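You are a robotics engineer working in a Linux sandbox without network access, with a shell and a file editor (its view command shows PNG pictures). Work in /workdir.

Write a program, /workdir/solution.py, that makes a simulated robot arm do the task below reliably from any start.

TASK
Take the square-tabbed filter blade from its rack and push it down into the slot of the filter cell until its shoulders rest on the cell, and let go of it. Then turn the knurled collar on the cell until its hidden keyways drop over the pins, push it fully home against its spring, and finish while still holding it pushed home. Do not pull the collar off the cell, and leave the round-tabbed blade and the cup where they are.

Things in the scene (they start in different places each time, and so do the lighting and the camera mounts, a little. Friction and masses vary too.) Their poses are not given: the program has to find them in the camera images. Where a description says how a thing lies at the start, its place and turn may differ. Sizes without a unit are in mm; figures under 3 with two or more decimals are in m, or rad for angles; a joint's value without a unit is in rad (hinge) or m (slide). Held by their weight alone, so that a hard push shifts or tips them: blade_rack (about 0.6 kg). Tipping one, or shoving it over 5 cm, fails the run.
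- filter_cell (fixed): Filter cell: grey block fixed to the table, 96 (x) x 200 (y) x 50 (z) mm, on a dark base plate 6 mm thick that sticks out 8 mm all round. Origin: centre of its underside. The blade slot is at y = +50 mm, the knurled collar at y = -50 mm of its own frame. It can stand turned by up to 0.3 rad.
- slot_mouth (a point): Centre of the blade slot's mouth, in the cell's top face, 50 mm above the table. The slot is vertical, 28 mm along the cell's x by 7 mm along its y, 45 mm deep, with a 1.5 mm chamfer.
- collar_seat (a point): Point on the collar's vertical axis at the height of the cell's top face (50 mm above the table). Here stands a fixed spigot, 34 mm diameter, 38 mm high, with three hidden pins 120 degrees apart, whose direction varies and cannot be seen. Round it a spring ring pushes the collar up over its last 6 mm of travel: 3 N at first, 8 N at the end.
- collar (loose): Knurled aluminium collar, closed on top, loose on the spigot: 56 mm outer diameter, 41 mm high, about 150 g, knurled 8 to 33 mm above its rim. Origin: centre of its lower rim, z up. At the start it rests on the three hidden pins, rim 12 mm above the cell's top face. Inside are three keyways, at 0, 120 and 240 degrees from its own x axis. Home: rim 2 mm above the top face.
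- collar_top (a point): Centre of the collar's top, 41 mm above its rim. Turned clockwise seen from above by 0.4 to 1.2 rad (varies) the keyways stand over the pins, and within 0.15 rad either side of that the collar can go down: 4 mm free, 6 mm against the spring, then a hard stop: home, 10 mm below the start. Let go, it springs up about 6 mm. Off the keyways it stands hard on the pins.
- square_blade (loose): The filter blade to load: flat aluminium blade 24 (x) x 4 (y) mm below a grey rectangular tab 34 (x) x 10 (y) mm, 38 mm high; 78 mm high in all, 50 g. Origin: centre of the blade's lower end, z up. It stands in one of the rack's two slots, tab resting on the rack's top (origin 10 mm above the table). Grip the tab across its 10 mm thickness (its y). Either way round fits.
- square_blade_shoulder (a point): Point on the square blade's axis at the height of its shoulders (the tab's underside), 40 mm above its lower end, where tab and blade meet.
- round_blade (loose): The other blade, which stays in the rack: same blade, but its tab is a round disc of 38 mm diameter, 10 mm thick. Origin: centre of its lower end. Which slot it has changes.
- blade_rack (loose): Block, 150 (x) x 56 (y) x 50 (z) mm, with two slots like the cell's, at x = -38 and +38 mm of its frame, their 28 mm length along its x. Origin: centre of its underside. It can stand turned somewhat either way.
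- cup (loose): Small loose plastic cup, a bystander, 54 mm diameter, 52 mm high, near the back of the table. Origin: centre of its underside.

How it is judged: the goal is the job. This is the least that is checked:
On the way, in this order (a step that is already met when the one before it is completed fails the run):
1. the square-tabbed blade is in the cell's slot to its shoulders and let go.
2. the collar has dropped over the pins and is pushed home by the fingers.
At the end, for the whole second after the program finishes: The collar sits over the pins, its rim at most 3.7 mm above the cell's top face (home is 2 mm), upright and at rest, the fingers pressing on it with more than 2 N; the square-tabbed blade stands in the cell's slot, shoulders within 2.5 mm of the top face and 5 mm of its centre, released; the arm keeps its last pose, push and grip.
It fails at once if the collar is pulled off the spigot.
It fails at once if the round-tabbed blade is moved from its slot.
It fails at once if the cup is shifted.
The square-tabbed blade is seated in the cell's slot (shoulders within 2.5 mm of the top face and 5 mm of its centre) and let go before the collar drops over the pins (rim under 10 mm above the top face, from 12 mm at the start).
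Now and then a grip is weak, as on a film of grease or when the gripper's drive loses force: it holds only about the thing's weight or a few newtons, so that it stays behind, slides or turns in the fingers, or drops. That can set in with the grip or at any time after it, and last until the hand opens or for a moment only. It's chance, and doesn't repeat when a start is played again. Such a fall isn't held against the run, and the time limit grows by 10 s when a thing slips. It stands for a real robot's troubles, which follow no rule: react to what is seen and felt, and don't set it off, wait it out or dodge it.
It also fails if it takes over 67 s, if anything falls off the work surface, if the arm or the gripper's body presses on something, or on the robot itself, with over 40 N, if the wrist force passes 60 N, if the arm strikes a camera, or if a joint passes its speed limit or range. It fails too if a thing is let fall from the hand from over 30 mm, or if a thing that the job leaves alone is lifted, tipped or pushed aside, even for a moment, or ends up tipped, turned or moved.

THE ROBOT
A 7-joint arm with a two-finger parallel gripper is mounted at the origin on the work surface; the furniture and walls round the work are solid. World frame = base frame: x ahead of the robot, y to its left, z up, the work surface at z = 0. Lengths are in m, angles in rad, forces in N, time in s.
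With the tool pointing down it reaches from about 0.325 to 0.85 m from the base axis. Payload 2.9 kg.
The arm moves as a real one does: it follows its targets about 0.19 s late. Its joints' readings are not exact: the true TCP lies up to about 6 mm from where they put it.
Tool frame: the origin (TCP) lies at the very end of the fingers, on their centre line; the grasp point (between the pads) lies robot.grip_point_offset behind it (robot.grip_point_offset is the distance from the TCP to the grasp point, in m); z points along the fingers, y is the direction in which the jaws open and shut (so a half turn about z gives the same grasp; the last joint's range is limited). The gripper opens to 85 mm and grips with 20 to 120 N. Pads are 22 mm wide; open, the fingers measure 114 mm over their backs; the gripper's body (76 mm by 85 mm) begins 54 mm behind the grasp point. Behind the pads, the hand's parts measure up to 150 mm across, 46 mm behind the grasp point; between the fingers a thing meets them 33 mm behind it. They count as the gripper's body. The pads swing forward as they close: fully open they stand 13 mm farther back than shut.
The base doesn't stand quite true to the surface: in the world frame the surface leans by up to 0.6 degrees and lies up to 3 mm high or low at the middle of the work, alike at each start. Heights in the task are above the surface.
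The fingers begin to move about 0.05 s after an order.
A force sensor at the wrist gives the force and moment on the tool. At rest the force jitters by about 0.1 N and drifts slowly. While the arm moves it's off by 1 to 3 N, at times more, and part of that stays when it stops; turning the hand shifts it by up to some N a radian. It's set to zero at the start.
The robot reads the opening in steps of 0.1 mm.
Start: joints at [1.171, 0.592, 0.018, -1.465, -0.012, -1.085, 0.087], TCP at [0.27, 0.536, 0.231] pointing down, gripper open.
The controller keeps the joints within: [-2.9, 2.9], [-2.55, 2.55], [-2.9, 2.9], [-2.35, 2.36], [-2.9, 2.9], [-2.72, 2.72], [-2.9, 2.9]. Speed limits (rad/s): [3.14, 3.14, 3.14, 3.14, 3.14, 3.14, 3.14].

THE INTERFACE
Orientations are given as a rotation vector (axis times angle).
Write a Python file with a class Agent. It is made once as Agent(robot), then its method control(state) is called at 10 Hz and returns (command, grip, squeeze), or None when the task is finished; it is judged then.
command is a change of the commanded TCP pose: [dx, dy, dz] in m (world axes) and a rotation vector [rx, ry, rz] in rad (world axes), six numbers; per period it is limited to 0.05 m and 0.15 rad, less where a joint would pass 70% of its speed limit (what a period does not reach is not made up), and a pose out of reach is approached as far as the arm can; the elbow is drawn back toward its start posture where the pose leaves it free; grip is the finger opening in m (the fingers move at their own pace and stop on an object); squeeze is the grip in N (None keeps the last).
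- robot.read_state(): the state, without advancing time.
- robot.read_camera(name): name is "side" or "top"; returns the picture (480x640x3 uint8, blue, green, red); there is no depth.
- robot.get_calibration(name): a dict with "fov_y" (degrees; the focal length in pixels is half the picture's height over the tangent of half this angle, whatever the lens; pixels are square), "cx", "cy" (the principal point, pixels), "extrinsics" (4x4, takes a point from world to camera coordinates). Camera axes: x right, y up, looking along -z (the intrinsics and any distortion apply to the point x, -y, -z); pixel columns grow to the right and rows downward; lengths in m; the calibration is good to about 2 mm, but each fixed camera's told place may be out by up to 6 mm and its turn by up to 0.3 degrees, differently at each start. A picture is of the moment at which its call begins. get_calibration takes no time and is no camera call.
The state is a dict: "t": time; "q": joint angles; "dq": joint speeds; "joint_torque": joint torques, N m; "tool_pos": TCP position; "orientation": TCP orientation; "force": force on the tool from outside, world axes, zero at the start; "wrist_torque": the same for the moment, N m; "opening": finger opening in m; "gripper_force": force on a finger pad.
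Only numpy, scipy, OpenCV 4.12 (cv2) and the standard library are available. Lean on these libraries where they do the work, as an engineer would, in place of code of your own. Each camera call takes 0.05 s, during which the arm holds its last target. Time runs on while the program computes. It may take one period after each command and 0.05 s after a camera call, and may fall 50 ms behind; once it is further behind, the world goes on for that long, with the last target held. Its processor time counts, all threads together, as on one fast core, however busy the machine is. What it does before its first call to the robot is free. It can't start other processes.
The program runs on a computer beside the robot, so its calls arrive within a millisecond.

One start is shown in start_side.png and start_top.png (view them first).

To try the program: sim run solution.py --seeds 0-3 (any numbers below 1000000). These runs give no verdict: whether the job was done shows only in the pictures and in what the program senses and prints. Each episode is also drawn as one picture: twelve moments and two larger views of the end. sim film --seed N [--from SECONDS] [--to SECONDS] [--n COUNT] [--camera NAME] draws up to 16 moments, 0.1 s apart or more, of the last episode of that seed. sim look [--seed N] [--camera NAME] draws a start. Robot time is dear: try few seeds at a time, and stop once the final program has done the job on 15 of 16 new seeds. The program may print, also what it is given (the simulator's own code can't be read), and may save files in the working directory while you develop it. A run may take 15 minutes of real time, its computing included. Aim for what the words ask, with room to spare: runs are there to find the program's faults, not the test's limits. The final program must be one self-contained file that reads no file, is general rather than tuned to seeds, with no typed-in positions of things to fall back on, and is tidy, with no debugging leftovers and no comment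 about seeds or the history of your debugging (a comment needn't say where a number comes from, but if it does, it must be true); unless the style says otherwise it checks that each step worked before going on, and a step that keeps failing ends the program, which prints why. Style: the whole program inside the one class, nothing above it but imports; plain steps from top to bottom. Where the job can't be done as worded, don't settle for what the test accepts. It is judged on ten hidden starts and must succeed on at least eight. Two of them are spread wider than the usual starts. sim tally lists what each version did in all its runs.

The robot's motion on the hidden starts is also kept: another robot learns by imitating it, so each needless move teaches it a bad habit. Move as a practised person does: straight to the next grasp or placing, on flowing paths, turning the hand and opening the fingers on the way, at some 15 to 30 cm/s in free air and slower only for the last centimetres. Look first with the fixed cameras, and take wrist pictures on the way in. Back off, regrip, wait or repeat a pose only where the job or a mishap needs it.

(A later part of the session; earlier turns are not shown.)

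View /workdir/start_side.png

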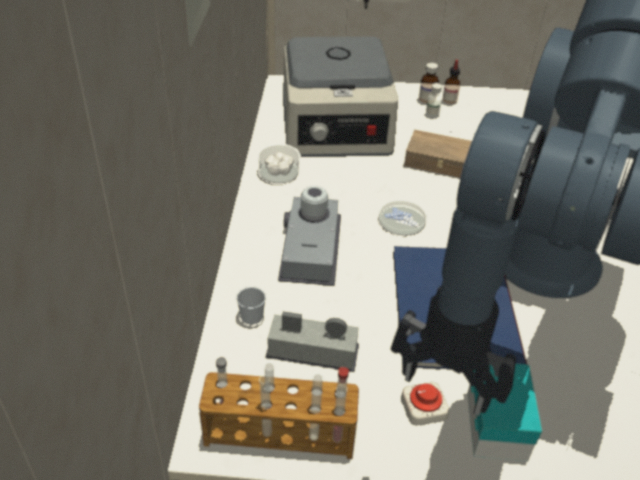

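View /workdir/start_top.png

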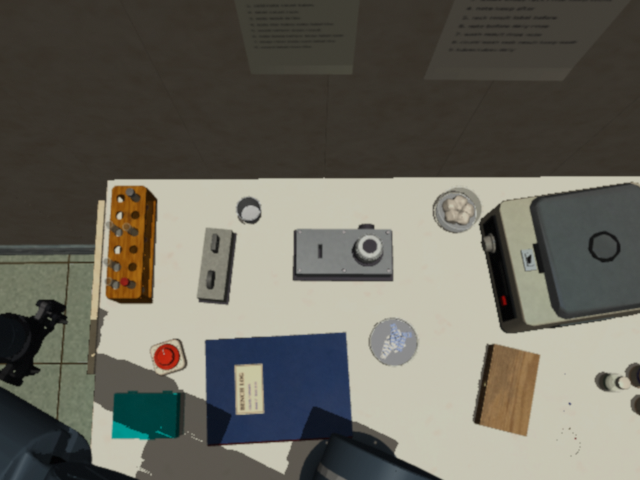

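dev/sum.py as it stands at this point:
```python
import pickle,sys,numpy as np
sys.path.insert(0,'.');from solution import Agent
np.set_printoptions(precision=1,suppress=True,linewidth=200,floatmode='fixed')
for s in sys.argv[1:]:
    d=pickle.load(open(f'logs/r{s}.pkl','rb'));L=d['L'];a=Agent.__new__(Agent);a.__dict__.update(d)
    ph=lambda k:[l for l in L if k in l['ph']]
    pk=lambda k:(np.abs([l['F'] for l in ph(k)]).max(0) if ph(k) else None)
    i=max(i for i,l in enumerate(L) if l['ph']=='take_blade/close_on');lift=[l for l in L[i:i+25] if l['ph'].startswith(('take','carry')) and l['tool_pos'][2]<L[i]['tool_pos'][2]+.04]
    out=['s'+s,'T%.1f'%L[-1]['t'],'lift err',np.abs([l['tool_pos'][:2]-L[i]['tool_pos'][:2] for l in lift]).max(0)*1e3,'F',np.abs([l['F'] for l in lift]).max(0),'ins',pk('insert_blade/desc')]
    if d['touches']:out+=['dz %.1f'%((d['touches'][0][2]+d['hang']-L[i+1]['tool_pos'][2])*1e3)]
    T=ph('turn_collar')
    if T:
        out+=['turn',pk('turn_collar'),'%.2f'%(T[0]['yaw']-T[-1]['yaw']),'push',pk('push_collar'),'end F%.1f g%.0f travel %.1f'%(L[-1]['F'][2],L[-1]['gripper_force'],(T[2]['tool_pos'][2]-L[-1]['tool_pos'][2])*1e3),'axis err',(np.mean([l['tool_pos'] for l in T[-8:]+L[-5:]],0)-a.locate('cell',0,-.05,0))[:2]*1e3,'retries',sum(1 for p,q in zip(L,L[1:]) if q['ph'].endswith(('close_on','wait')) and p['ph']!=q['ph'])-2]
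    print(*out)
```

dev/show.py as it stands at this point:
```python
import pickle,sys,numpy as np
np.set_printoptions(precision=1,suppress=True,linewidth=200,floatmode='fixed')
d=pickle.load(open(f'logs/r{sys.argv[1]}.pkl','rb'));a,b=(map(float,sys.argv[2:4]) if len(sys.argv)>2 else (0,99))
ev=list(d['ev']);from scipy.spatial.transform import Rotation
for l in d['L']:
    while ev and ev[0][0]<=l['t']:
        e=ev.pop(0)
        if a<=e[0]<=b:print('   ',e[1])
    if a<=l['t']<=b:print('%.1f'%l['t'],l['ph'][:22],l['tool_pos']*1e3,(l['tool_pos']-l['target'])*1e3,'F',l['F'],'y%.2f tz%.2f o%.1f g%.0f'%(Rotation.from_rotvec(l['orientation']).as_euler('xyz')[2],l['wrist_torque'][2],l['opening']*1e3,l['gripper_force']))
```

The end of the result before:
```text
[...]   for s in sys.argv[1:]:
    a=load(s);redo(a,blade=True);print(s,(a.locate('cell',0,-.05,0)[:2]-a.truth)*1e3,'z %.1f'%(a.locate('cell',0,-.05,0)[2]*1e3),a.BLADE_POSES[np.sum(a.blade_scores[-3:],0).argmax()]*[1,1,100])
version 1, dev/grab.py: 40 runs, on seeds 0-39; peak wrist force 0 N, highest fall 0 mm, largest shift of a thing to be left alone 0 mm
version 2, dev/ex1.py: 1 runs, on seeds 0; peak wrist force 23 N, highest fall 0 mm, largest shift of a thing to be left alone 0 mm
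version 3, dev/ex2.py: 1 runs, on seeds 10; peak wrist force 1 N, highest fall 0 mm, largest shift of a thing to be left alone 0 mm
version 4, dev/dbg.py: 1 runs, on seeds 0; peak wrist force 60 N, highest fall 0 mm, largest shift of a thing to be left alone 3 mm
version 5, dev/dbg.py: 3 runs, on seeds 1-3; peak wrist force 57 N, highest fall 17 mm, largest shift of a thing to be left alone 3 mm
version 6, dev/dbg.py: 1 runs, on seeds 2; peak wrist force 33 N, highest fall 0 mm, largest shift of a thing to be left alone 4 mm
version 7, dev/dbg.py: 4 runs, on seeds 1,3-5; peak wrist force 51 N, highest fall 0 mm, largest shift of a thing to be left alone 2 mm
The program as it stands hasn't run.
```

```bash
cd /workdir && sed -n 258,398p solution.py; cat dev/est.py
```

```bash
cd /workdir && python dev/sum.py 1 2 3 4 5; python dev/show.py 4 4 30 | cut -c1-150
```

```text
        return self.give_way() + np.clip(2e-5 * excess + 4e-5 * max(excess - 8.0, 0.0), -0.0003, 0.0015) * self.UP

    def close_on(self, width, rise=0.0):
        """Shut the fingers; True if they then hold something of this width."""
        self.grip = 0.0
        for _ in range(5):
            yield self.send(rise * self.UP)
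            rise = 0.0
            if self.state["gripper_force"] > 0.8 * self.squeeze:
                break
        return self.holding(width)

    def ease_grip(self):
        """About halve the squeeze, so that the pads slide before the stiff arm can press too hard."""
        self.grip = self.state["opening"]

    def wait(self, duration):
        for _ in range(round(duration / self.PERIOD)):
            yield self.send()

    def height(self):
        return self.state["tool_pos"][2]

    def holding(self, width):
        return abs(self.state["opening"] - width) < 0.003

    def tare(self):
        """Zero the force here, in free air, and learn the part of its offset that turns with the hand."""
        self.unloaded.append(self.state)
        turns = [self.rotation(state) - self.rotation(self.unloaded[0]) for state in self.unloaded]
        forces = [state["force"] for state in self.unloaded]
        self.sensor_bias = np.linalg.lstsq(np.vstack(turns + [0.1 * np.eye(3)]), np.r_[np.ravel(forces), 0, 0, 0])[0]

    def force(self):
        zero = self.unloaded[-1]
        drift = (self.rotation(self.state) - self.rotation(zero)) @ self.sensor_bias
        return self.state["force"] - zero["force"] - drift

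    @staticmethod
    def rotation(state):
        return Rotation.from_rotvec(state["orientation"]).as_matrix()

    # ---------------------------------------------------------------- where things are for the arm

    def unpack(self, errors):
        """Errors of the cameras, the arm, the surface and the first guesses, from unit variates."""
        return {"top": errors[0:6] * np.repeat([0.0025, 0.003], 3),
                "side": errors[6:12] * np.repeat([0.0025, 0.003], 3),
                "arm": errors[12:24].reshape(3, 4) * [0.006, 0.006, 0.006, 0.0025],
                "surface": errors[24:27] * [0.005, 0.005, 0.0015],
                "cell": errors[27:29] * 0.05, "rack": errors[29:31] * 0.05}

    def arm_error(self, model, point):
        return model["arm"] @ np.r_[point - np.r_[self.guess["rack"], self.TOP], 1.0]

    def top_face(self, model, xy):
        return np.r_[xy, self.TOP + model["surface"] @ np.r_[xy - self.guess["cell"], 1.0]]

    def true_pixels(self, model, camera, point):
        turn, shift = model[camera][:3], model[camera][3:]
        return self.pixels(camera, point + np.cross(turn, point - self.eye(camera)) + shift)

    def adjust(self):
        """Bundle adjustment of all errors to the sightings and touches so far."""
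        def misfit(errors):
            model, out = self.unpack(errors), []
            for camera, thing, pixel in self.thing_sightings:
                point = self.top_face(model, self.guess[thing] + model[thing])
                out.extend((self.true_pixels(model, camera, point) - pixel) / 0.35)
            for camera, tool, point, pixel, blur in self.hand_sightings:
                out.extend((self.true_pixels(model, camera, point + self.arm_error(model, tool)) - pixel) / blur)
            for point in self.touches:
                point = point + self.arm_error(model, point)
                out.append((point[2] - self.top_face(model, point[:2])[2]) / 0.001)
            return np.r_[2 * np.arcsinh(np.array(out) / 2), errors]

        self.errors = least_squares(misfit, self.errors, ftol=1e-3, max_nfev=8).x

    def locate(self, thing, x, y, height):
        """The TCP reading that puts the hand over a point of a block, at a height above its top face."""
        model = self.unpack(self.errors)
        xy = self.guess[thing] + model[thing] + self.turn(self.yaws[thing])[:2, :2] @ [x, y]
        point = self.top_face(model, xy) + height * self.UP
        return point - self.arm_error(model, point)

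    def shoot(self, camera):
        return self.robot.read_state(), self.robot.read_camera(camera)

    def look(self, camera):
        state, image = self.shoot(camera)
        self.sight_hand(camera, state, image, 5)
        self.adjust()
        if camera == "side" and self.holding(0.010):
            self.sight_blade(state, image)

    def hand_pixels(self, camera, state, shape):
        """Where points of the tool frame should appear, by the errors known so far."""
        model = self.unpack(self.errors)
        points = shape @ self.rotation(state).T / 1000 + state["tool_pos"]
        return self.true_pixels(model, camera, points + self.arm_error(model, state["tool_pos"]))

    def sight_hand(self, camera, state, image, reach):
        """Note where the gripper's outline and the rim of the wrist appear, if they are clear."""
        def note(height, shift, blur):
            pixel = self.hand_pixels(camera, state, np.array([0.0, 0.0, -height])) + shift
            point = state["tool_pos"] - self.rotation(state)[:, 2] * height / 1000
            self.hand_sightings.append((camera, state["tool_pos"], point, pixel, np.array(blur)))

        parts = self.hand_parts(state["opening"]) + [np.r_[self.circle(42, 0, -165), self.circle(46, 0, -330)]]
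        *parts, wrist = np.split(self.hand_pixels(camera, state, np.vstack(parts)), np.cumsum([len(p) for p in parts])[:-1])
        shift, quality = self.match_silhouette(np.float32(image.mean(2)), parts, [wrist], reach)
        if quality < 0.25 or np.abs(shift).max() > reach - 0.5:
            return shift, quality
        if reach > 5:
            note(70, shift, (1.0, 1.5))
        elif camera == "top":
            note(70, shift, (0.3, 0.3))
        else:
            note(70, shift, (0.3, 0.7))
            toward = self.rotation(state).T @ (self.eye(camera) - state["tool_pos"])
            angles = np.arctan2(toward[1], toward[0]) + np.linspace(-1.2, 1.2, 50)
            rim = np.c_[29 * np.cos(angles), 29 * np.sin(angles), np.full(50, -self.RIM)]
            note(self.RIM, self.match_blue_edge(image, self.hand_pixels(camera, state, rim)), (0.6, 0.3))
        return shift, quality

    def sight_blade(self, state, image):
        """Score how well each way of lying in the fingers fits the blade's edges in a side picture."""
        front = np.sign(self.rotation(state)[:, 1] @ (self.eye("side") - state["tool_pos"]))
        lean = np.sign(self.rotation(state)[:, 0] @ (self.eye("side") - state["tool_pos"])) * front
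        lines = [np.linspace([side * 12, -2 * side * lean, 8], [side * 12, -2 * side * lean, 38], 8) for side in (-1, 1)]
        lines += [np.linspace([side * 17, -5 * side * lean, -22], [side * 17, -5 * side * lean, -2], 8) for side in (-1, 1)]
        lines += [np.linspace([-11, 2 * front, 40], [11, 2 * front, 40], 8), np.linspace([-16, 5 * front, 0], [16, 5 * front, 0], 8)]
        x, y, z = np.array(lines).T[..., None] * np.ones(len(self.BLADE_POSES))
        across, down, tilt = self.BLADE_POSES.T
        z = z + self.PIVOT + down
        moved = np.array([across + x * np.cos(tilt) + z * np.sin(tilt), y,
                          z * np.cos(tilt) - x * np.sin(tilt) - self.PIVOT + 1000 * self.hang]).T
        colour = np.float32(image)
        slopes = [self.gradient(colour.mean(2)), self.gradient(cv2.GaussianBlur(colour[..., 0] - colour[..., 2], (0, 0), 1.0))]
        self.blade_scores.append(self.edge_support(slopes, self.hand_pixels("side", state, moved)).mean(1))

import pickle,sys,numpy as np,cv2
sys.path.insert(0,'.');from solution import Agent
np.set_printoptions(precision=1,suppress=True,linewidth=200,floatmode='fixed')
def load(s,cls=Agent):
    d=pickle.load(open(f'logs/r{s}.pkl','rb'));a=cls.__new__(cls);a.__dict__.update(d);L=d['L']
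    T=[l for l in L if 'turn' in l['ph'] or 'push' in l['ph']];i=next(i for i,l in enumerate(T) if T[0]['tool_pos'][2]-l['tool_pos'][2]>.009)
    T=T[:i+5];a.truth=np.mean([l['tool_pos'][:2]+np.clip(l['F'][:2]/12e3,-.001,.001) for l in T[max(i-22,5):]],0);return a
if __name__=='__main__':
  for s in sys.argv[1:]:
    a=load(s);print('seed',s,'truth',a.truth*1e3,'final est err',(a.locate('cell',0,-.05,0)[:2]-a.truth)*1e3,'z',a.locate('cell',0,-.05,0)[2].round(4))
    for cam,p,px in a.hand_sightings:
        sh=px-a.pixels(cam,p);c=[t[2] for t in a.thing_sightings if t[:2]==(cam,'cell')][0]
        e=a.on_plane(cam,c-sh,.05)+a.turn(a.yaws['cell'])@[0,-.05,0]
        print('   ',cam,(p*1e3-[0,0,60]),sh,(e[:2]-a.truth)*1e3)
```

```text
s1 T21.8 lift err [2.5 1.0] F [ 4.9  2.0 19.3] ins [2.7 0.7 0.8] turn [ 4.1  8.0 35.7] 0.79 push [ 4.8  9.5 44.4] end F19.7 g21 travel 10.2 axis err [ 0.3 -2.6] retries 2
s2 T20.0 lift err [2.8 2.5] F [ 2.6  1.0 13.0] ins [2.4 2.4 5.0] dz 0.8
s3 T22.9 lift err [3.5 2.0] F [0.5 0.4 1.2] ins [3.1 1.4 0.8] turn [ 3.1  4.1 37.6] 0.88 push [ 4.0 12.0 36.5] end F12.7 g23 travel 9.9 axis err [-0.4 -1.0] retries 4
s4 T18.1 lift err [1.2 0.5] F [ 4.2  1.1 17.7] ins [0.6 2.8 0.9] dz -0.1 turn [ 3.0  4.6 37.0] 0.88 push [ 4.5  5.5 34.3] end F14.4 g22 travel 9.9 axis err [0.3 0.3] retries 0
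s5 T17.7 lift err [2.4 2.5] F [1.4 1.1 6.1] ins [0.5 1.0 0.7] dz 0.5 turn [ 2.3  6.2 36.9] 0.79 push [ 3.4 14.3 37.4] end F19.3 g21 travel 10.0 axis err [-0.4 -1.7] retries 0
4.1 take_blade/glide [578.4 315.9  63.5] [ 0.2 -0.2  3.2] F [ 0.7  5.3 -0.2] y-0.34 tz-0.06 o24.1 g0
4.2 take_blade/glide [578.3 315.8  62.2] [ 0.1 -0.3  2.9] F [ 0.6  4.8 -0.1] y-0.34 tz-0.06 o18.0 g0
4.3 take_blade/glide [578.2 315.8  61.0] [-0.0 -0.3  2.7] F [ 0.8  5.2 -0.3] y-0.34 tz-0.05 o18.0 g0
4.4 take_blade/close_on [578.1 315.8  59.8] [-0.1 -0.4 -3.5] F [0.0 0.0 0.0] y-0.34 tz-0.05 o18.0 g0
4.5 take_blade/close_on [578.0 315.7  58.7] [-0.2 -0.4 -4.6] F [ 0.1  0.3 -0.1] y-0.34 tz-0.06 o12.1 g0
4.6 take_blade/glide [578.1 315.7  58.6] [-0.1 -0.5 -6.2] F [-1.9  0.7  9.9] y-0.34 tz-0.07 o9.6 g28
4.7 take_blade/glide [578.1 315.7  58.5] [-0.1 -0.5 -9.3] F [-4.2  0.8 17.7] y-0.34 tz-0.08 o9.6 g29
4.8 take_blade/glide [578.1 315.7  58.6] [ -0.1  -0.4 -13.7] F [-1.7  0.3  7.4] y-0.34 tz-0.06 o9.6 g28
4.9 take_blade/glide [577.8 315.6  59.1] [ -0.4  -0.6 -19.2] F [-0.2  0.0 -1.0] y-0.34 tz-0.05 o9.6 g26
5.0 take_blade/glide [578.7 316.2  63.5] [  0.5   0.0 -21.8] F [ 0.4  0.3 -0.9] y-0.34 tz-0.06 o9.6 g26
5.1 take_blade/glide [578.3 315.8  71.2] [  0.1  -0.4 -21.1] F [-0.2  0.7 -0.7] y-0.34 tz-0.05 o9.6 g26
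5.2 take_blade/glide [578.4 315.8  79.4] [  0.2  -0.3 -19.9] F [ 0.0  0.1 -0.5] y-0.34 tz-0.05 o9.6 g26
5.3 take_blade/glide [577.7 315.4  86.8] [ -0.5  -0.7 -21.5] F [0.1 0.2 0.1] y-0.34 tz-0.06 o9.6 g26
5.4 take_blade/glide [576.8 315.2  93.4] [ -1.4  -0.9 -26.4] F [ 0.2  1.1 -0.4] y-0.34 tz-0.05 o9.6 g26
5.5 take_blade/glide [575.0 314.1 100.2] [ -3.2  -2.0 -28.1] F [ 0.1 -0.1 -0.9] y-0.34 tz-0.06 o9.6 g26
5.6 carry_blade/glide [575.4 313.9 109.9] [  0.5  10.8 -31.2] F [ 0.3  0.3 -0.6] y-0.34 tz-0.06 o9.6 g26
5.7 carry_blade/glide [577.4 315.1 121.4] [  8.2  34.2 -27.0] F [0.9 0.5 0.2] y-0.34 tz-0.05 o9.6 g26
5.8 carry_blade/glide [578.5 312.3 132.8] [ 16.0  58.0 -21.0] F [ 0.5  1.4 -0.1] y-0.33 tz-0.06 o9.6 g26
5.9 carry_blade/glide [576.7 299.4 144.8] [ 21.0  72.0 -12.8] F [0.6 0.5 0.2] y-0.33 tz-0.05 o9.6 g26
6.0 carry_blade/glide [567.1 275.8 151.9] [18.3 75.4 -8.4] F [-0.7 -0.2 -0.1] y-0.31 tz-0.07 o9.6 g26
6.1 carry_blade/glide [561.7 249.4 158.3] [19.8 76.1 -3.9] F [ 0.4  0.4 -0.2] y-0.31 tz-0.06 o9.6 g26
6.2 carry_blade/glide [555.4 223.0 162.6] [20.4 76.7 -0.8] F [-0.6  0.6  0.0] y-0.30 tz-0.05 o9.6 g26
6.3 carry_blade/glide [548.7 196.1 165.3] [20.6 76.9  1.4] F [-0.7  0.0 -0.1] y-0.29 tz-0.05 o9.6 g26
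6.4 carry_blade/glide [542.0 169.0 167.2] [20.8 77.0  3.5] F [ 0.5 -0.3 -0.2] y-0.29 tz-0.06 o9.6 g26
6.5 carry_blade/glide [535.3 141.9 168.4] [21.0 77.1  5.6] F [ 0.1  0.3 -0.3] y-0.28 tz-0.06 o9.6 g26
6.6 carry_blade/glide [528.6 114.8 168.8] [21.0 76.3  8.0] F [-0.6  0.2 -0.7] y-0.27 tz-0.05 o9.6 g26
    sight side at [522.  88. 169.]: [0.05 0.65] 0.55
6.7 carry_blade/glide [521.9  87.7 168.5] [20.0 71.4 10.4] F [-0.0 -0.2 -0.6] y-0.27 tz-0.06 o9.6 g26
6.8 carry_blade/glide [512.3  50.2 167.0] [15.0 52.1 12.4] F [-0.1 -1.3 -0.6] y-0.26 tz-0.05 o9.6 g26
6.9 carry_blade/glide [508.2  33.6 165.3] [14.5 49.5 15.1] F [0.6 1.3 0.5] y-0.25 tz-0.05 o9.6 g26
7.0 carry_blade/glide [503.4  14.3 162.4] [12.0 39.5 17.9] F [ 0.1 -0.2 -0.2] y-0.25 tz-0.06 o9.6 g26
7.1 carry_blade/glide [499.1  -2.6 158.7] [ 8.4 25.4 20.2] F [ 0.2 -0.6 -0.8] y-0.25 tz-0.06 o9.6 g26
    sight side at [497. -15. 156.]: [-0.35  0.05] 0.50
7.2 insert_blade/glide [496.8 -15.1 155.5] [ 6.3 13.2 24.0] F [-0.2 -0.5 -0.3] y-0.25 tz-0.04 o9.6 g26
7.4 insert_blade/glide [494.9 -25.1 148.6] [ 4.4  3.4 22.8] F [-0.1 -0.7 -0.2] y-0.25 tz-0.05 o9.6 g26
7.5 insert_blade/glide [493.2 -26.5 140.7] [ 2.8  2.1 19.5] F [-0.2 -0.1  0.1] y-0.25 tz-0.05 o9.6 g26
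    sight side at [492. -27. 132.]: [0.15 0.15] 0.47
7.6 insert_blade/glide [491.6 -27.3 132.1] [ 1.3  1.4 14.2] F [-0.5 -0.3 -0.3] y-0.25 tz-0.06 o9.6 g26
7.7 insert_blade/glide [490.2 -28.1 123.2] [-0.1  0.7  7.4] F [ 0.1 -0.1 -0.7] y-0.25 tz-0.05 o9.6 g26
    sight side at [490. -28. 121.]: [-0.15  0.05] 0.47
7.8 insert_blade/glide [490.4 -28.4 120.5] [0.2 0.4 6.5] F [0.0 0.0 0.0] y-0.25 tz-0.05 o9.6 g26
8.0 insert_blade/glide [490.5 -28.7 117.3] [0.2 0.2 5.1] F [-0.4  0.4 -0.0] y-0.25 tz-0.05 o9.6 g26
8.1 insert_blade/glide [490.5 -28.8 115.8] [0.3 0.1 5.4] F [-0.3 -0.1 -0.1] y-0.25 tz-0.05 o9.6 g26
8.2 insert_blade/glide [490.6 -28.9 114.1] [0.3 0.1 5.5] F [-0.3 -0.1  0.1] y-0.25 tz-0.05 o9.6 g26
8.3 insert_blade/glide [490.5 -28.9 112.2] [0.2 0.0 4.2] F [-0.3  0.1  0.2] y-0.25 tz-0.06 o9.6 g26
8.4 insert_blade/descend [490.4 -29.0 110.3] [ 0.1 -0.0  4.1] F [-0.4  0.3 -0.1] y-0.25 tz-0.05 o9.6 g26
8.5 insert_blade/descend [490.3 -28.9 108.8] [-0.0  0.0  4.5] F [-0.5  0.2  0.1] y-0.25 tz-0.05 o9.6 g26
8.6 insert_blade/descend [490.5 -28.9 107.6] [0.2 0.1 5.0] F [-0.3 -0.2 -0.1] y-0.25 tz-0.05 o9.7 g20
8.7 insert_blade/descend [490.5 -28.9 106.0] [0.2 0.1 5.3] F [ 0.0 -0.0 -0.0] y-0.25 tz-0.05 o9.7 g20
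8.8 insert_blade/descend [490.4 -28.9 104.2] [0.1 0.1 5.2] F [-0.3 -0.1  0.1] y-0.25 tz-0.06 o9.7 g20
8.9 insert_blade/descend [490.4 -28.9 102.3] [0.1 0.1 5.2] F [-0.5  0.0  0.2] y-0.25 tz-0.04 o9.7 g20
9.0 insert_blade/descend [490.4 -28.9 100.5] [0.1 0.1 5.2] F [-0.3 -0.0 -0.0] y-0.25 tz-0.04 o9.7 g20
9.1 insert_blade/descend [490.4 -28.8  98.7] [0.1 0.1 5.2] F [-0.2 -0.2  0.3] y-0.25 tz-0.05 o9.7 g20
9.2 insert_blade/descend [490.4 -28.9  97.0] [0.1 0.1 5.2] F [-0.5 -0.1  0.2] y-0.25 tz-0.06 o9.7 g20
9.3 insert_blade/descend [490.4 -28.9  95.2] [0.1 0.1 5.2] F [-0.2 -0.0  0.2] y-0.25 tz-0.05 o9.7 g20
9.4 insert_blade/descend [490.3 -29.5  93.4] [ 0.0 -0.6  6.7] F [-0.3 -0.4  0.3] y-0.25 tz-0.04 o9.7 g20
9.5 insert_blade/descend [490.3 -29.6  91.6] [ 0.0 -0.6  9.7] F [-0.2  0.1  0.3] y-0.25 tz-0.05 o9.7 g20
9.6 insert_blade/descend [490.5 -29.7  89.3] [ 0.2 -0.8 12.4] F [-0.6 -0.2  0.4] y-0.25 tz-0.05 o9.7 g20
9.7 insert_blade/descend [490.5 -30.0  85.7] [ 0.2 -1.1 13.9] F [-0.0 -0.2  0.5] y-0.25 tz-0.06 o9.7 g20
9.8 insert_blade/descend [490.2 -30.5  81.1] [-0.1 -1.6 13.1] F [-0.1 -0.4  0.3] y-0.25 tz-0.06 o9.7 g20
9.9 insert_blade/descend [489.9 -31.0  76.1] [-0.4 -2.1 10.9] F [-0.6  0.7  0.6] y-0.25 tz-0.05 o9.7 g20
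10.0 insert_blade/descend [490.0 -31.2  71.6] [-0.3 -2.3  8.0] F [0.2 2.8 0.9] y-0.26 tz-0.02 o9.7 g20
10.1 insert_blade/descend [490.0 -31.2  68.1] [-0.3 -2.3  5.6] F [0.1 2.3 0.4] y-0.25 tz-0.02 o9.7 g20
10.2 insert_blade/descend [489.6 -30.9  65.5] [-0.6 -2.0  3.9] F [-0.5  0.1 -0.0] y-0.25 tz-0.05 o9.7 g20
10.3 insert_blade/descend [489.9 -30.3  64.0] [-0.4 -1.5  3.4] F [-0.6 -0.0  0.1] y-0.25 tz-0.06 o9.7 g20
10.4 insert_blade/descend [490.2 -29.8  62.9] [-0.0 -1.0  3.4] F [-0.3 -0.0 -0.1] y-0.25 tz-0.05 o9.7 g20
10.5 insert_blade/descend [490.4 -29.6  61.9] [ 0.1 -0.7  3.3] F [-0.4 -0.4  0.1] y-0.25 tz-0.05 o9.7 g20
10.6 insert_blade/descend [490.4 -29.4  60.8] [ 0.1 -0.6  3.2] F [-0.5 -0.2  0.0] y-0.25 tz-0.06 o9.7 g20
10.7 insert_blade/descend [490.3 -29.3  59.7] [ 0.1 -0.5  3.1] F [-0.4 -0.2  0.1] y-0.25 tz-0.06 o9.7 g20
10.8 insert_blade/descend [490.3 -29.3  58.6] [ 0.0 -0.5  3.1] F [-0.4 -0.2 -0.1] y-0.25 tz-0.05 o9.7 g20
10.9 insert_blade [490.5 -29.4  58.5] [ 0.3 -0.5 -2.0] F [-3.9  2.2 22.2] y-0.25 tz-0.06 o9.7 g23
11.0 seat_collar/glide [490.6 -29.2  57.3] [  0.3  -0.3 -12.7] F [0.2 0.5 0.3] y-0.25 tz-0.06 o15.6 g0
11.1 seat_collar/glide [491.0 -29.3  57.6] [  0.7  -0.5 -26.2] F [ 0.3 -0.4  1.5] y-0.25 tz-0.05 o30.5 g0
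11.2 seat_collar/glide [488.9 -28.8  57.7] [ -1.4  -0.0 -42.8] F [-0.1 -0.3 -1.5] y-0.25 tz-0.05 o35.0 g0
11.3 seat_collar/glide [484.1 -27.9  66.9] [ -3.7  10.7 -53.4] F [-0.5  0.6 -0.5] y-0.25 tz-0.04 o35.0 g0
11.4 seat_collar/glide [484.7 -28.5  83.7] [  2.8  33.8 -48.5] F [-0.6  0.3  0.2] y-0.26 tz-0.06 o40.9 g0
11.5 seat_collar/glide [485.9 -30.8 102.5] [  9.8  54.8 -33.4] F [0.6 0.4 0.1] y-0.25 tz-0.05 o55.6 g0
11.6 seat_collar/glide [484.3 -41.2 119.1] [ 13.0  63.8 -15.1] F [-0.1  1.6  1.0] y-0.25 tz-0.05 o69.9 g0
11.7 seat_collar/glide [480.5 -62.7 129.8] [12.8 56.7  1.7] F [-0.6  0.2  1.1] y-0.25 tz-0.05 o75.0 g0
11.8 seat_collar/glide [477.4 -84.0 133.9] [11.4 42.5 15.2] F [ 0.1 -0.6  1.3] y-0.25 tz-0.06 o75.0 g0
    sight side at [ 473. -102.  133.]: [-0.65 -0.65] 0.34
11.9 seat_collar/glide [ 473.5 -102.1  133.4] [ 7.7 25.1 19.6] F [-1.5 -0.7  0.8] y-0.25 tz-0.05 o75.0 g0
12.1 seat_collar/glide [ 467.9 -123.3  124.8] [ 2.4  3.8 19.9] F [-0.7 -0.7  0.4] y-0.26 tz-0.05 o75.0 g0
12.2 seat_collar/glide [ 466.4 -125.8  119.3] [ 1.0  1.1 20.6] F [-0.3  0.1  0.6] y-0.26 tz-0.06 o75.0 g0
    sight side at [ 466. -128.  113.]: [ 0.15 -0.05] 0.31
12.3 seat_collar/glide [ 466.1 -127.9  112.7] [ 0.7 -1.0 21.4] F [-0.7 -0.6  0.5] y-0.25 tz-0.06 o75.0 g0
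12.4 seat_collar/glide [ 464.8 -127.5  101.5] [-0.6 -0.6 16.1] F [-0.5 -0.0  0.0] y-0.25 tz-0.05 o75.0 g0
12.6 seat_collar/glide [ 465.4 -128.0   96.5] [-0.0 -1.1 15.8] F [ 0.0 -0.2  0.6] y-0.25 tz-0.05 o75.0 g0
12.7 seat_collar/glide [ 465.7 -128.4   90.8] [ 0.3 -1.5 13.5] F [ 0.2 -0.0  0.8] y-0.25 tz-0.05 o75.0 g0
12.8 seat_collar/glide [ 465.3 -127.6   84.9] [-0.1 -0.7  9.8] F [-0.8  0.1  0.6] y-0.25 tz-0.05 o75.0 g0
12.8 seat_collar/glide [ 465.2 -127.5   80.3] [-0.2 -0.6  6.7] F [-0.4 -0.1  0.5] y-0.25 tz-0.05 o75.0 g0
12.9 seat_collar/glide [ 465.2 -127.4   77.2] [-0.1 -0.4  4.6] F [-0.5 -0.2  0.5] y-0.25 tz-0.04 o75.0 g0
13.1 seat_collar/glide [ 465.4 -127.3   75.3] [ 0.0 -0.4  3.6] F [-0.5  0.0  0.8] y-0.25 tz-0.04 o69.3 g0
13.2 seat_collar/glide [ 465.5 -127.2   74.0] [ 0.2 -0.3  3.4] F [-0.4 -0.1  0.5] y-0.25 tz-0.05 o64.0 g0
13.2 seat_collar/glide [ 465.6 -127.2   73.0] [ 0.2 -0.3  3.4] F [-0.3  0.2  0.8] y-0.25 tz-0.05 o64.0 g0
13.3 seat_collar/close_on [ 465.6 -127.2   71.9] [ 0.2 -0.2  2.3] F [0.0 0.0 0.0] y-0.25 tz-0.05 o64.0 g0
13.4 seat_collar/close_on [ 465.5 -127.1   70.8] [ 0.2 -0.2  1.2] F [ 0.4 -0.1 -0.3] y-0.25 tz-0.05 o58.2 g0
13.6 seat_collar/turn_colla [ 465.9 -127.3   70.8] [ 0.5 -0.3  1.1] F [-0.4  0.7 13.8] y-0.25 tz-0.04 o55.5 g26
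13.7 seat_collar/turn_colla [ 465.9 -127.2   70.7] [ 0.5 -0.3  1.1] F [-0.1  0.0 13.1] y-0.25 tz-0.05 o55.5 g26
13.8 seat_collar/turn_colla [ 465.9 -127.2   70.7] [ 0.5 -0.3  1.2] F [-0.1 -1.8 11.6] y-0.25 tz-0.02 o55.5 g24
13.8 seat_collar/turn_colla [ 465.9 -127.0   70.7] [0.5 0.0 1.1] F [-0.4 -2.5 15.8] y-0.26 tz-0.04 o55.6 g23
13.9 seat_collar/turn_colla [ 465.9 -126.7   70.5] [0.6 0.3 0.2] F [-0.9 -1.0 31.6] y-0.27 tz0.06 o55.6 g24
14.1 seat_collar/turn_colla [ 465.8 -127.0   70.4] [ 0.3 -0.1 -1.0] F [ 3.0  4.6 37.0] y-0.29 tz0.05 o55.6 g24
14.2 seat_collar/turn_colla [ 465.1 -127.6   70.5] [-0.5 -0.8 -1.8] F [ 2.8  2.6 33.9] y-0.32 tz0.04 o55.6 g24
14.2 seat_collar/turn_colla [ 464.9 -127.6   70.5] [-0.7 -0.9 -2.2] F [ 0.4  2.6 27.0] y-0.35 tz0.06 o55.6 g23
14.3 seat_collar/turn_colla [ 465.1 -127.6   70.6] [-0.5 -0.9 -2.3] F [-0.9  2.4 19.8] y-0.39 tz0.04 o55.6 g22
14.4 seat_collar/turn_colla [ 465.4 -127.7   70.7] [-0.1 -1.0 -2.1] F [ 0.4  0.7 12.6] y-0.43 tz-0.01 o55.6 g22
14.6 seat_collar/turn_colla [ 465.1 -127.5   70.7] [-0.4 -0.8 -2.0] F [ 0.7  1.2 10.0] y-0.47 tz-0.02 o55.6 g22
14.7 seat_collar/turn_colla [ 465.0 -127.3   70.7] [-0.5 -0.7 -2.0] F [ 0.6  1.7 10.4] y-0.52 tz-0.02 o55.6 g22
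14.8 seat_collar/turn_colla [ 465.0 -127.3   70.7] [-0.5 -0.7 -1.9] F [ 0.8  1.9 11.1] y-0.56 tz-0.01 o55.6 g22
14.8 seat_collar/turn_colla [ 465.1 -127.3   70.7] [-0.4 -0.7 -1.9] F [ 0.8  1.8 12.2] y-0.61 tz-0.00 o55.6 g22
14.9 seat_collar/turn_colla [ 465.2 -127.3   70.7] [-0.3 -0.7 -1.9] F [ 0.8  2.4 12.9] y-0.65 tz-0.01 o55.6 g22
15.1 seat_collar/turn_colla [ 465.3 -127.2   70.7] [-0.3 -0.8 -1.9] F [ 1.0  2.4 13.5] y-0.70 tz-0.00 o55.6 g22
15.2 seat_collar/turn_colla [ 465.4 -127.2   70.6] [-0.3 -0.8 -1.9] F [ 1.0  2.9 13.8] y-0.74 tz-0.00 o55.6 g22
15.2 seat_collar/turn_colla [ 465.4 -127.1   70.6] [-0.3 -0.8 -2.0] F [ 1.2  2.9 14.3] y-0.79 tz0.01 o55.6 g22
15.3 seat_collar/turn_colla [ 465.4 -127.1   70.6] [-0.3 -0.8 -2.0] F [ 1.3  2.5 13.9] y-0.83 tz-0.00 o55.6 g22
15.4 seat_collar/turn_colla [ 465.4 -127.0   70.5] [-0.3 -0.8 -2.1] F [ 1.3  3.2 13.7] y-0.88 tz0.00 o55.6 g22
15.6 seat_collar/turn_colla [ 465.4 -126.9   70.4] [-0.3 -0.8 -2.1] F [ 1.7  2.5 11.1] y-0.92 tz-0.01 o55.6 g22
15.7 seat_collar/turn_colla [ 465.4 -126.8   70.2] [-0.4 -0.7 -2.2] F [2.1 2.5 8.1] y-0.97 tz-0.02 o55.6 g21
15.8 seat_collar/turn_colla [ 465.3 -126.5   69.9] [-0.6 -0.5 -2.3] F [2.0 2.6 6.0] y-1.01 tz-0.02 o55.6 g21
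15.8 seat_collar/push_colla [ 465.3 -126.3   69.3] [-0.7 -0.3 -1.9] F [ 3.3  1.7 -1.0] y-1.06 tz-0.08 o55.6 g21
15.9 seat_collar/push_colla [ 465.2 -126.1   69.0] [-0.8 -0.1 -1.2] F [ 3.5  1.9 -1.5] y-1.10 tz-0.06 o55.6 g21
16.1 seat_collar/push_colla [ 465.3 -126.0   68.8] [-0.9 -0.2 -0.4] F [ 4.2  1.9 -2.8] y-1.13 tz-0.07 o55.6 g21
16.1 seat_collar/push_colla [ 465.2 -125.9   69.1] [-1.0 -0.1  0.9] F [ 3.1  1.6 -1.6] y-1.14 tz-0.07 o55.6 g21
16.2 seat_collar/push_colla [ 465.3 -126.0   69.2] [-1.1 -0.3  1.9] F [ 3.7  2.6 -2.0] y-1.15 tz-0.06 o55.6 g21
16.4 seat_collar/push_colla [ 465.6 -126.7   69.4] [-0.9 -1.0  3.1] F [ 4.5  3.8 -0.4] y-1.14 tz-0.06 o55.6 g21
16.4 seat_collar/push_colla [ 465.4 -126.1   68.7] [-1.1 -0.5  3.5] F [ 1.2 -0.1 -1.5] y-1.14 tz-0.09 o55.6 g21
16.6 seat_collar/push_colla [ 466.5 -124.5   68.0] [-0.1  1.2  3.7] F [ 0.7 -3.4 -1.2] y-1.14 tz-0.09 o55.6 g21
16.6 seat_collar/push_colla [ 467.2 -124.7   66.9] [0.7 1.1 3.7] F [-0.4 -1.2  1.1] y-1.14 tz-0.08 o55.6 g21
16.8 seat_collar/push_colla [ 467.4 -124.9   65.4] [0.9 0.9 2.5] F [0.4 0.4 2.4] y-1.14 tz-0.08 o55.6 g21
16.9 seat_collar/push_colla [ 467.1 -125.3   64.2] [0.6 0.4 1.5] F [0.7 0.6 3.5] y-1.14 tz-0.07 o55.6 g21
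16.9 seat_collar/push_colla [ 466.7 -125.7   63.1] [ 0.2 -0.0  0.8] F [1.0 0.7 4.3] y-1.14 tz-0.07 o55.6 g21
17.1 seat_collar/push_colla [ 466.3 -126.0   62.3] [-0.2 -0.2  0.2] F [1.5 0.6 5.1] y-1.14 tz-0.08 o55.6 g21
17.1 seat_collar/push_colla [ 466.0 -126.1   61.5] [-0.5 -0.3 -0.4] F [1.4 0.5 5.5] y-1.14 tz-0.09 o55.6 g21
17.2 seat_collar/push_colla [ 465.9 -126.1   60.9] [-0.7 -0.4 -0.9] F [ 1.0  1.6 13.0] y-1.14 tz-0.06 o55.6 g22
17.4 seat_collar/push_colla [ 465.9 -126.1   60.8] [-0.6 -0.6 -1.1] F [-0.6  3.8 24.0] y-1.14 tz-0.05 o55.6 g23
17.4 seat_collar/push_colla [ 465.9 -126.3   60.7] [-0.6 -0.8 -1.8] F [-1.7  5.5 34.3] y-1.14 tz-0.03 o55.6 g24
17.6 seat_collar/push_colla [ 466.0 -126.2   60.8] [-0.5 -1.0 -2.0] F [-1.1  4.2 28.2] y-1.14 tz-0.02 o55.6 g23
17.6 seat_collar/push_colla [ 465.9 -126.2   60.8] [-0.5 -1.0 -2.1] F [-0.1  2.6 21.7] y-1.14 tz-0.04 o55.6 g23
17.8 seat_collar/push_colla [ 465.9 -126.2   60.9] [-0.5 -1.0 -2.0] F [ 0.9  1.0 16.6] y-1.14 tz-0.07 o55.6 g22
17.9 seat_collar/push_colla [ 465.9 -126.2   60.9] [-0.6 -1.0 -1.9] F [ 1.5  0.6 14.1] y-1.14 tz-0.07 o55.6 g22
17.9 seat_collar/push_colla [ 465.9 -126.2   60.9] [-0.6 -1.0 -1.8] F [ 1.7  0.3 13.8] y-1.14 tz-0.07 o55.6 g22
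18.1  [ 465.9 -126.2   60.9] [-0.6 -1.0 -1.8] F [ 1.6  0.5 14.4] y-1.14 tz-0.08 o55.6 g22
```

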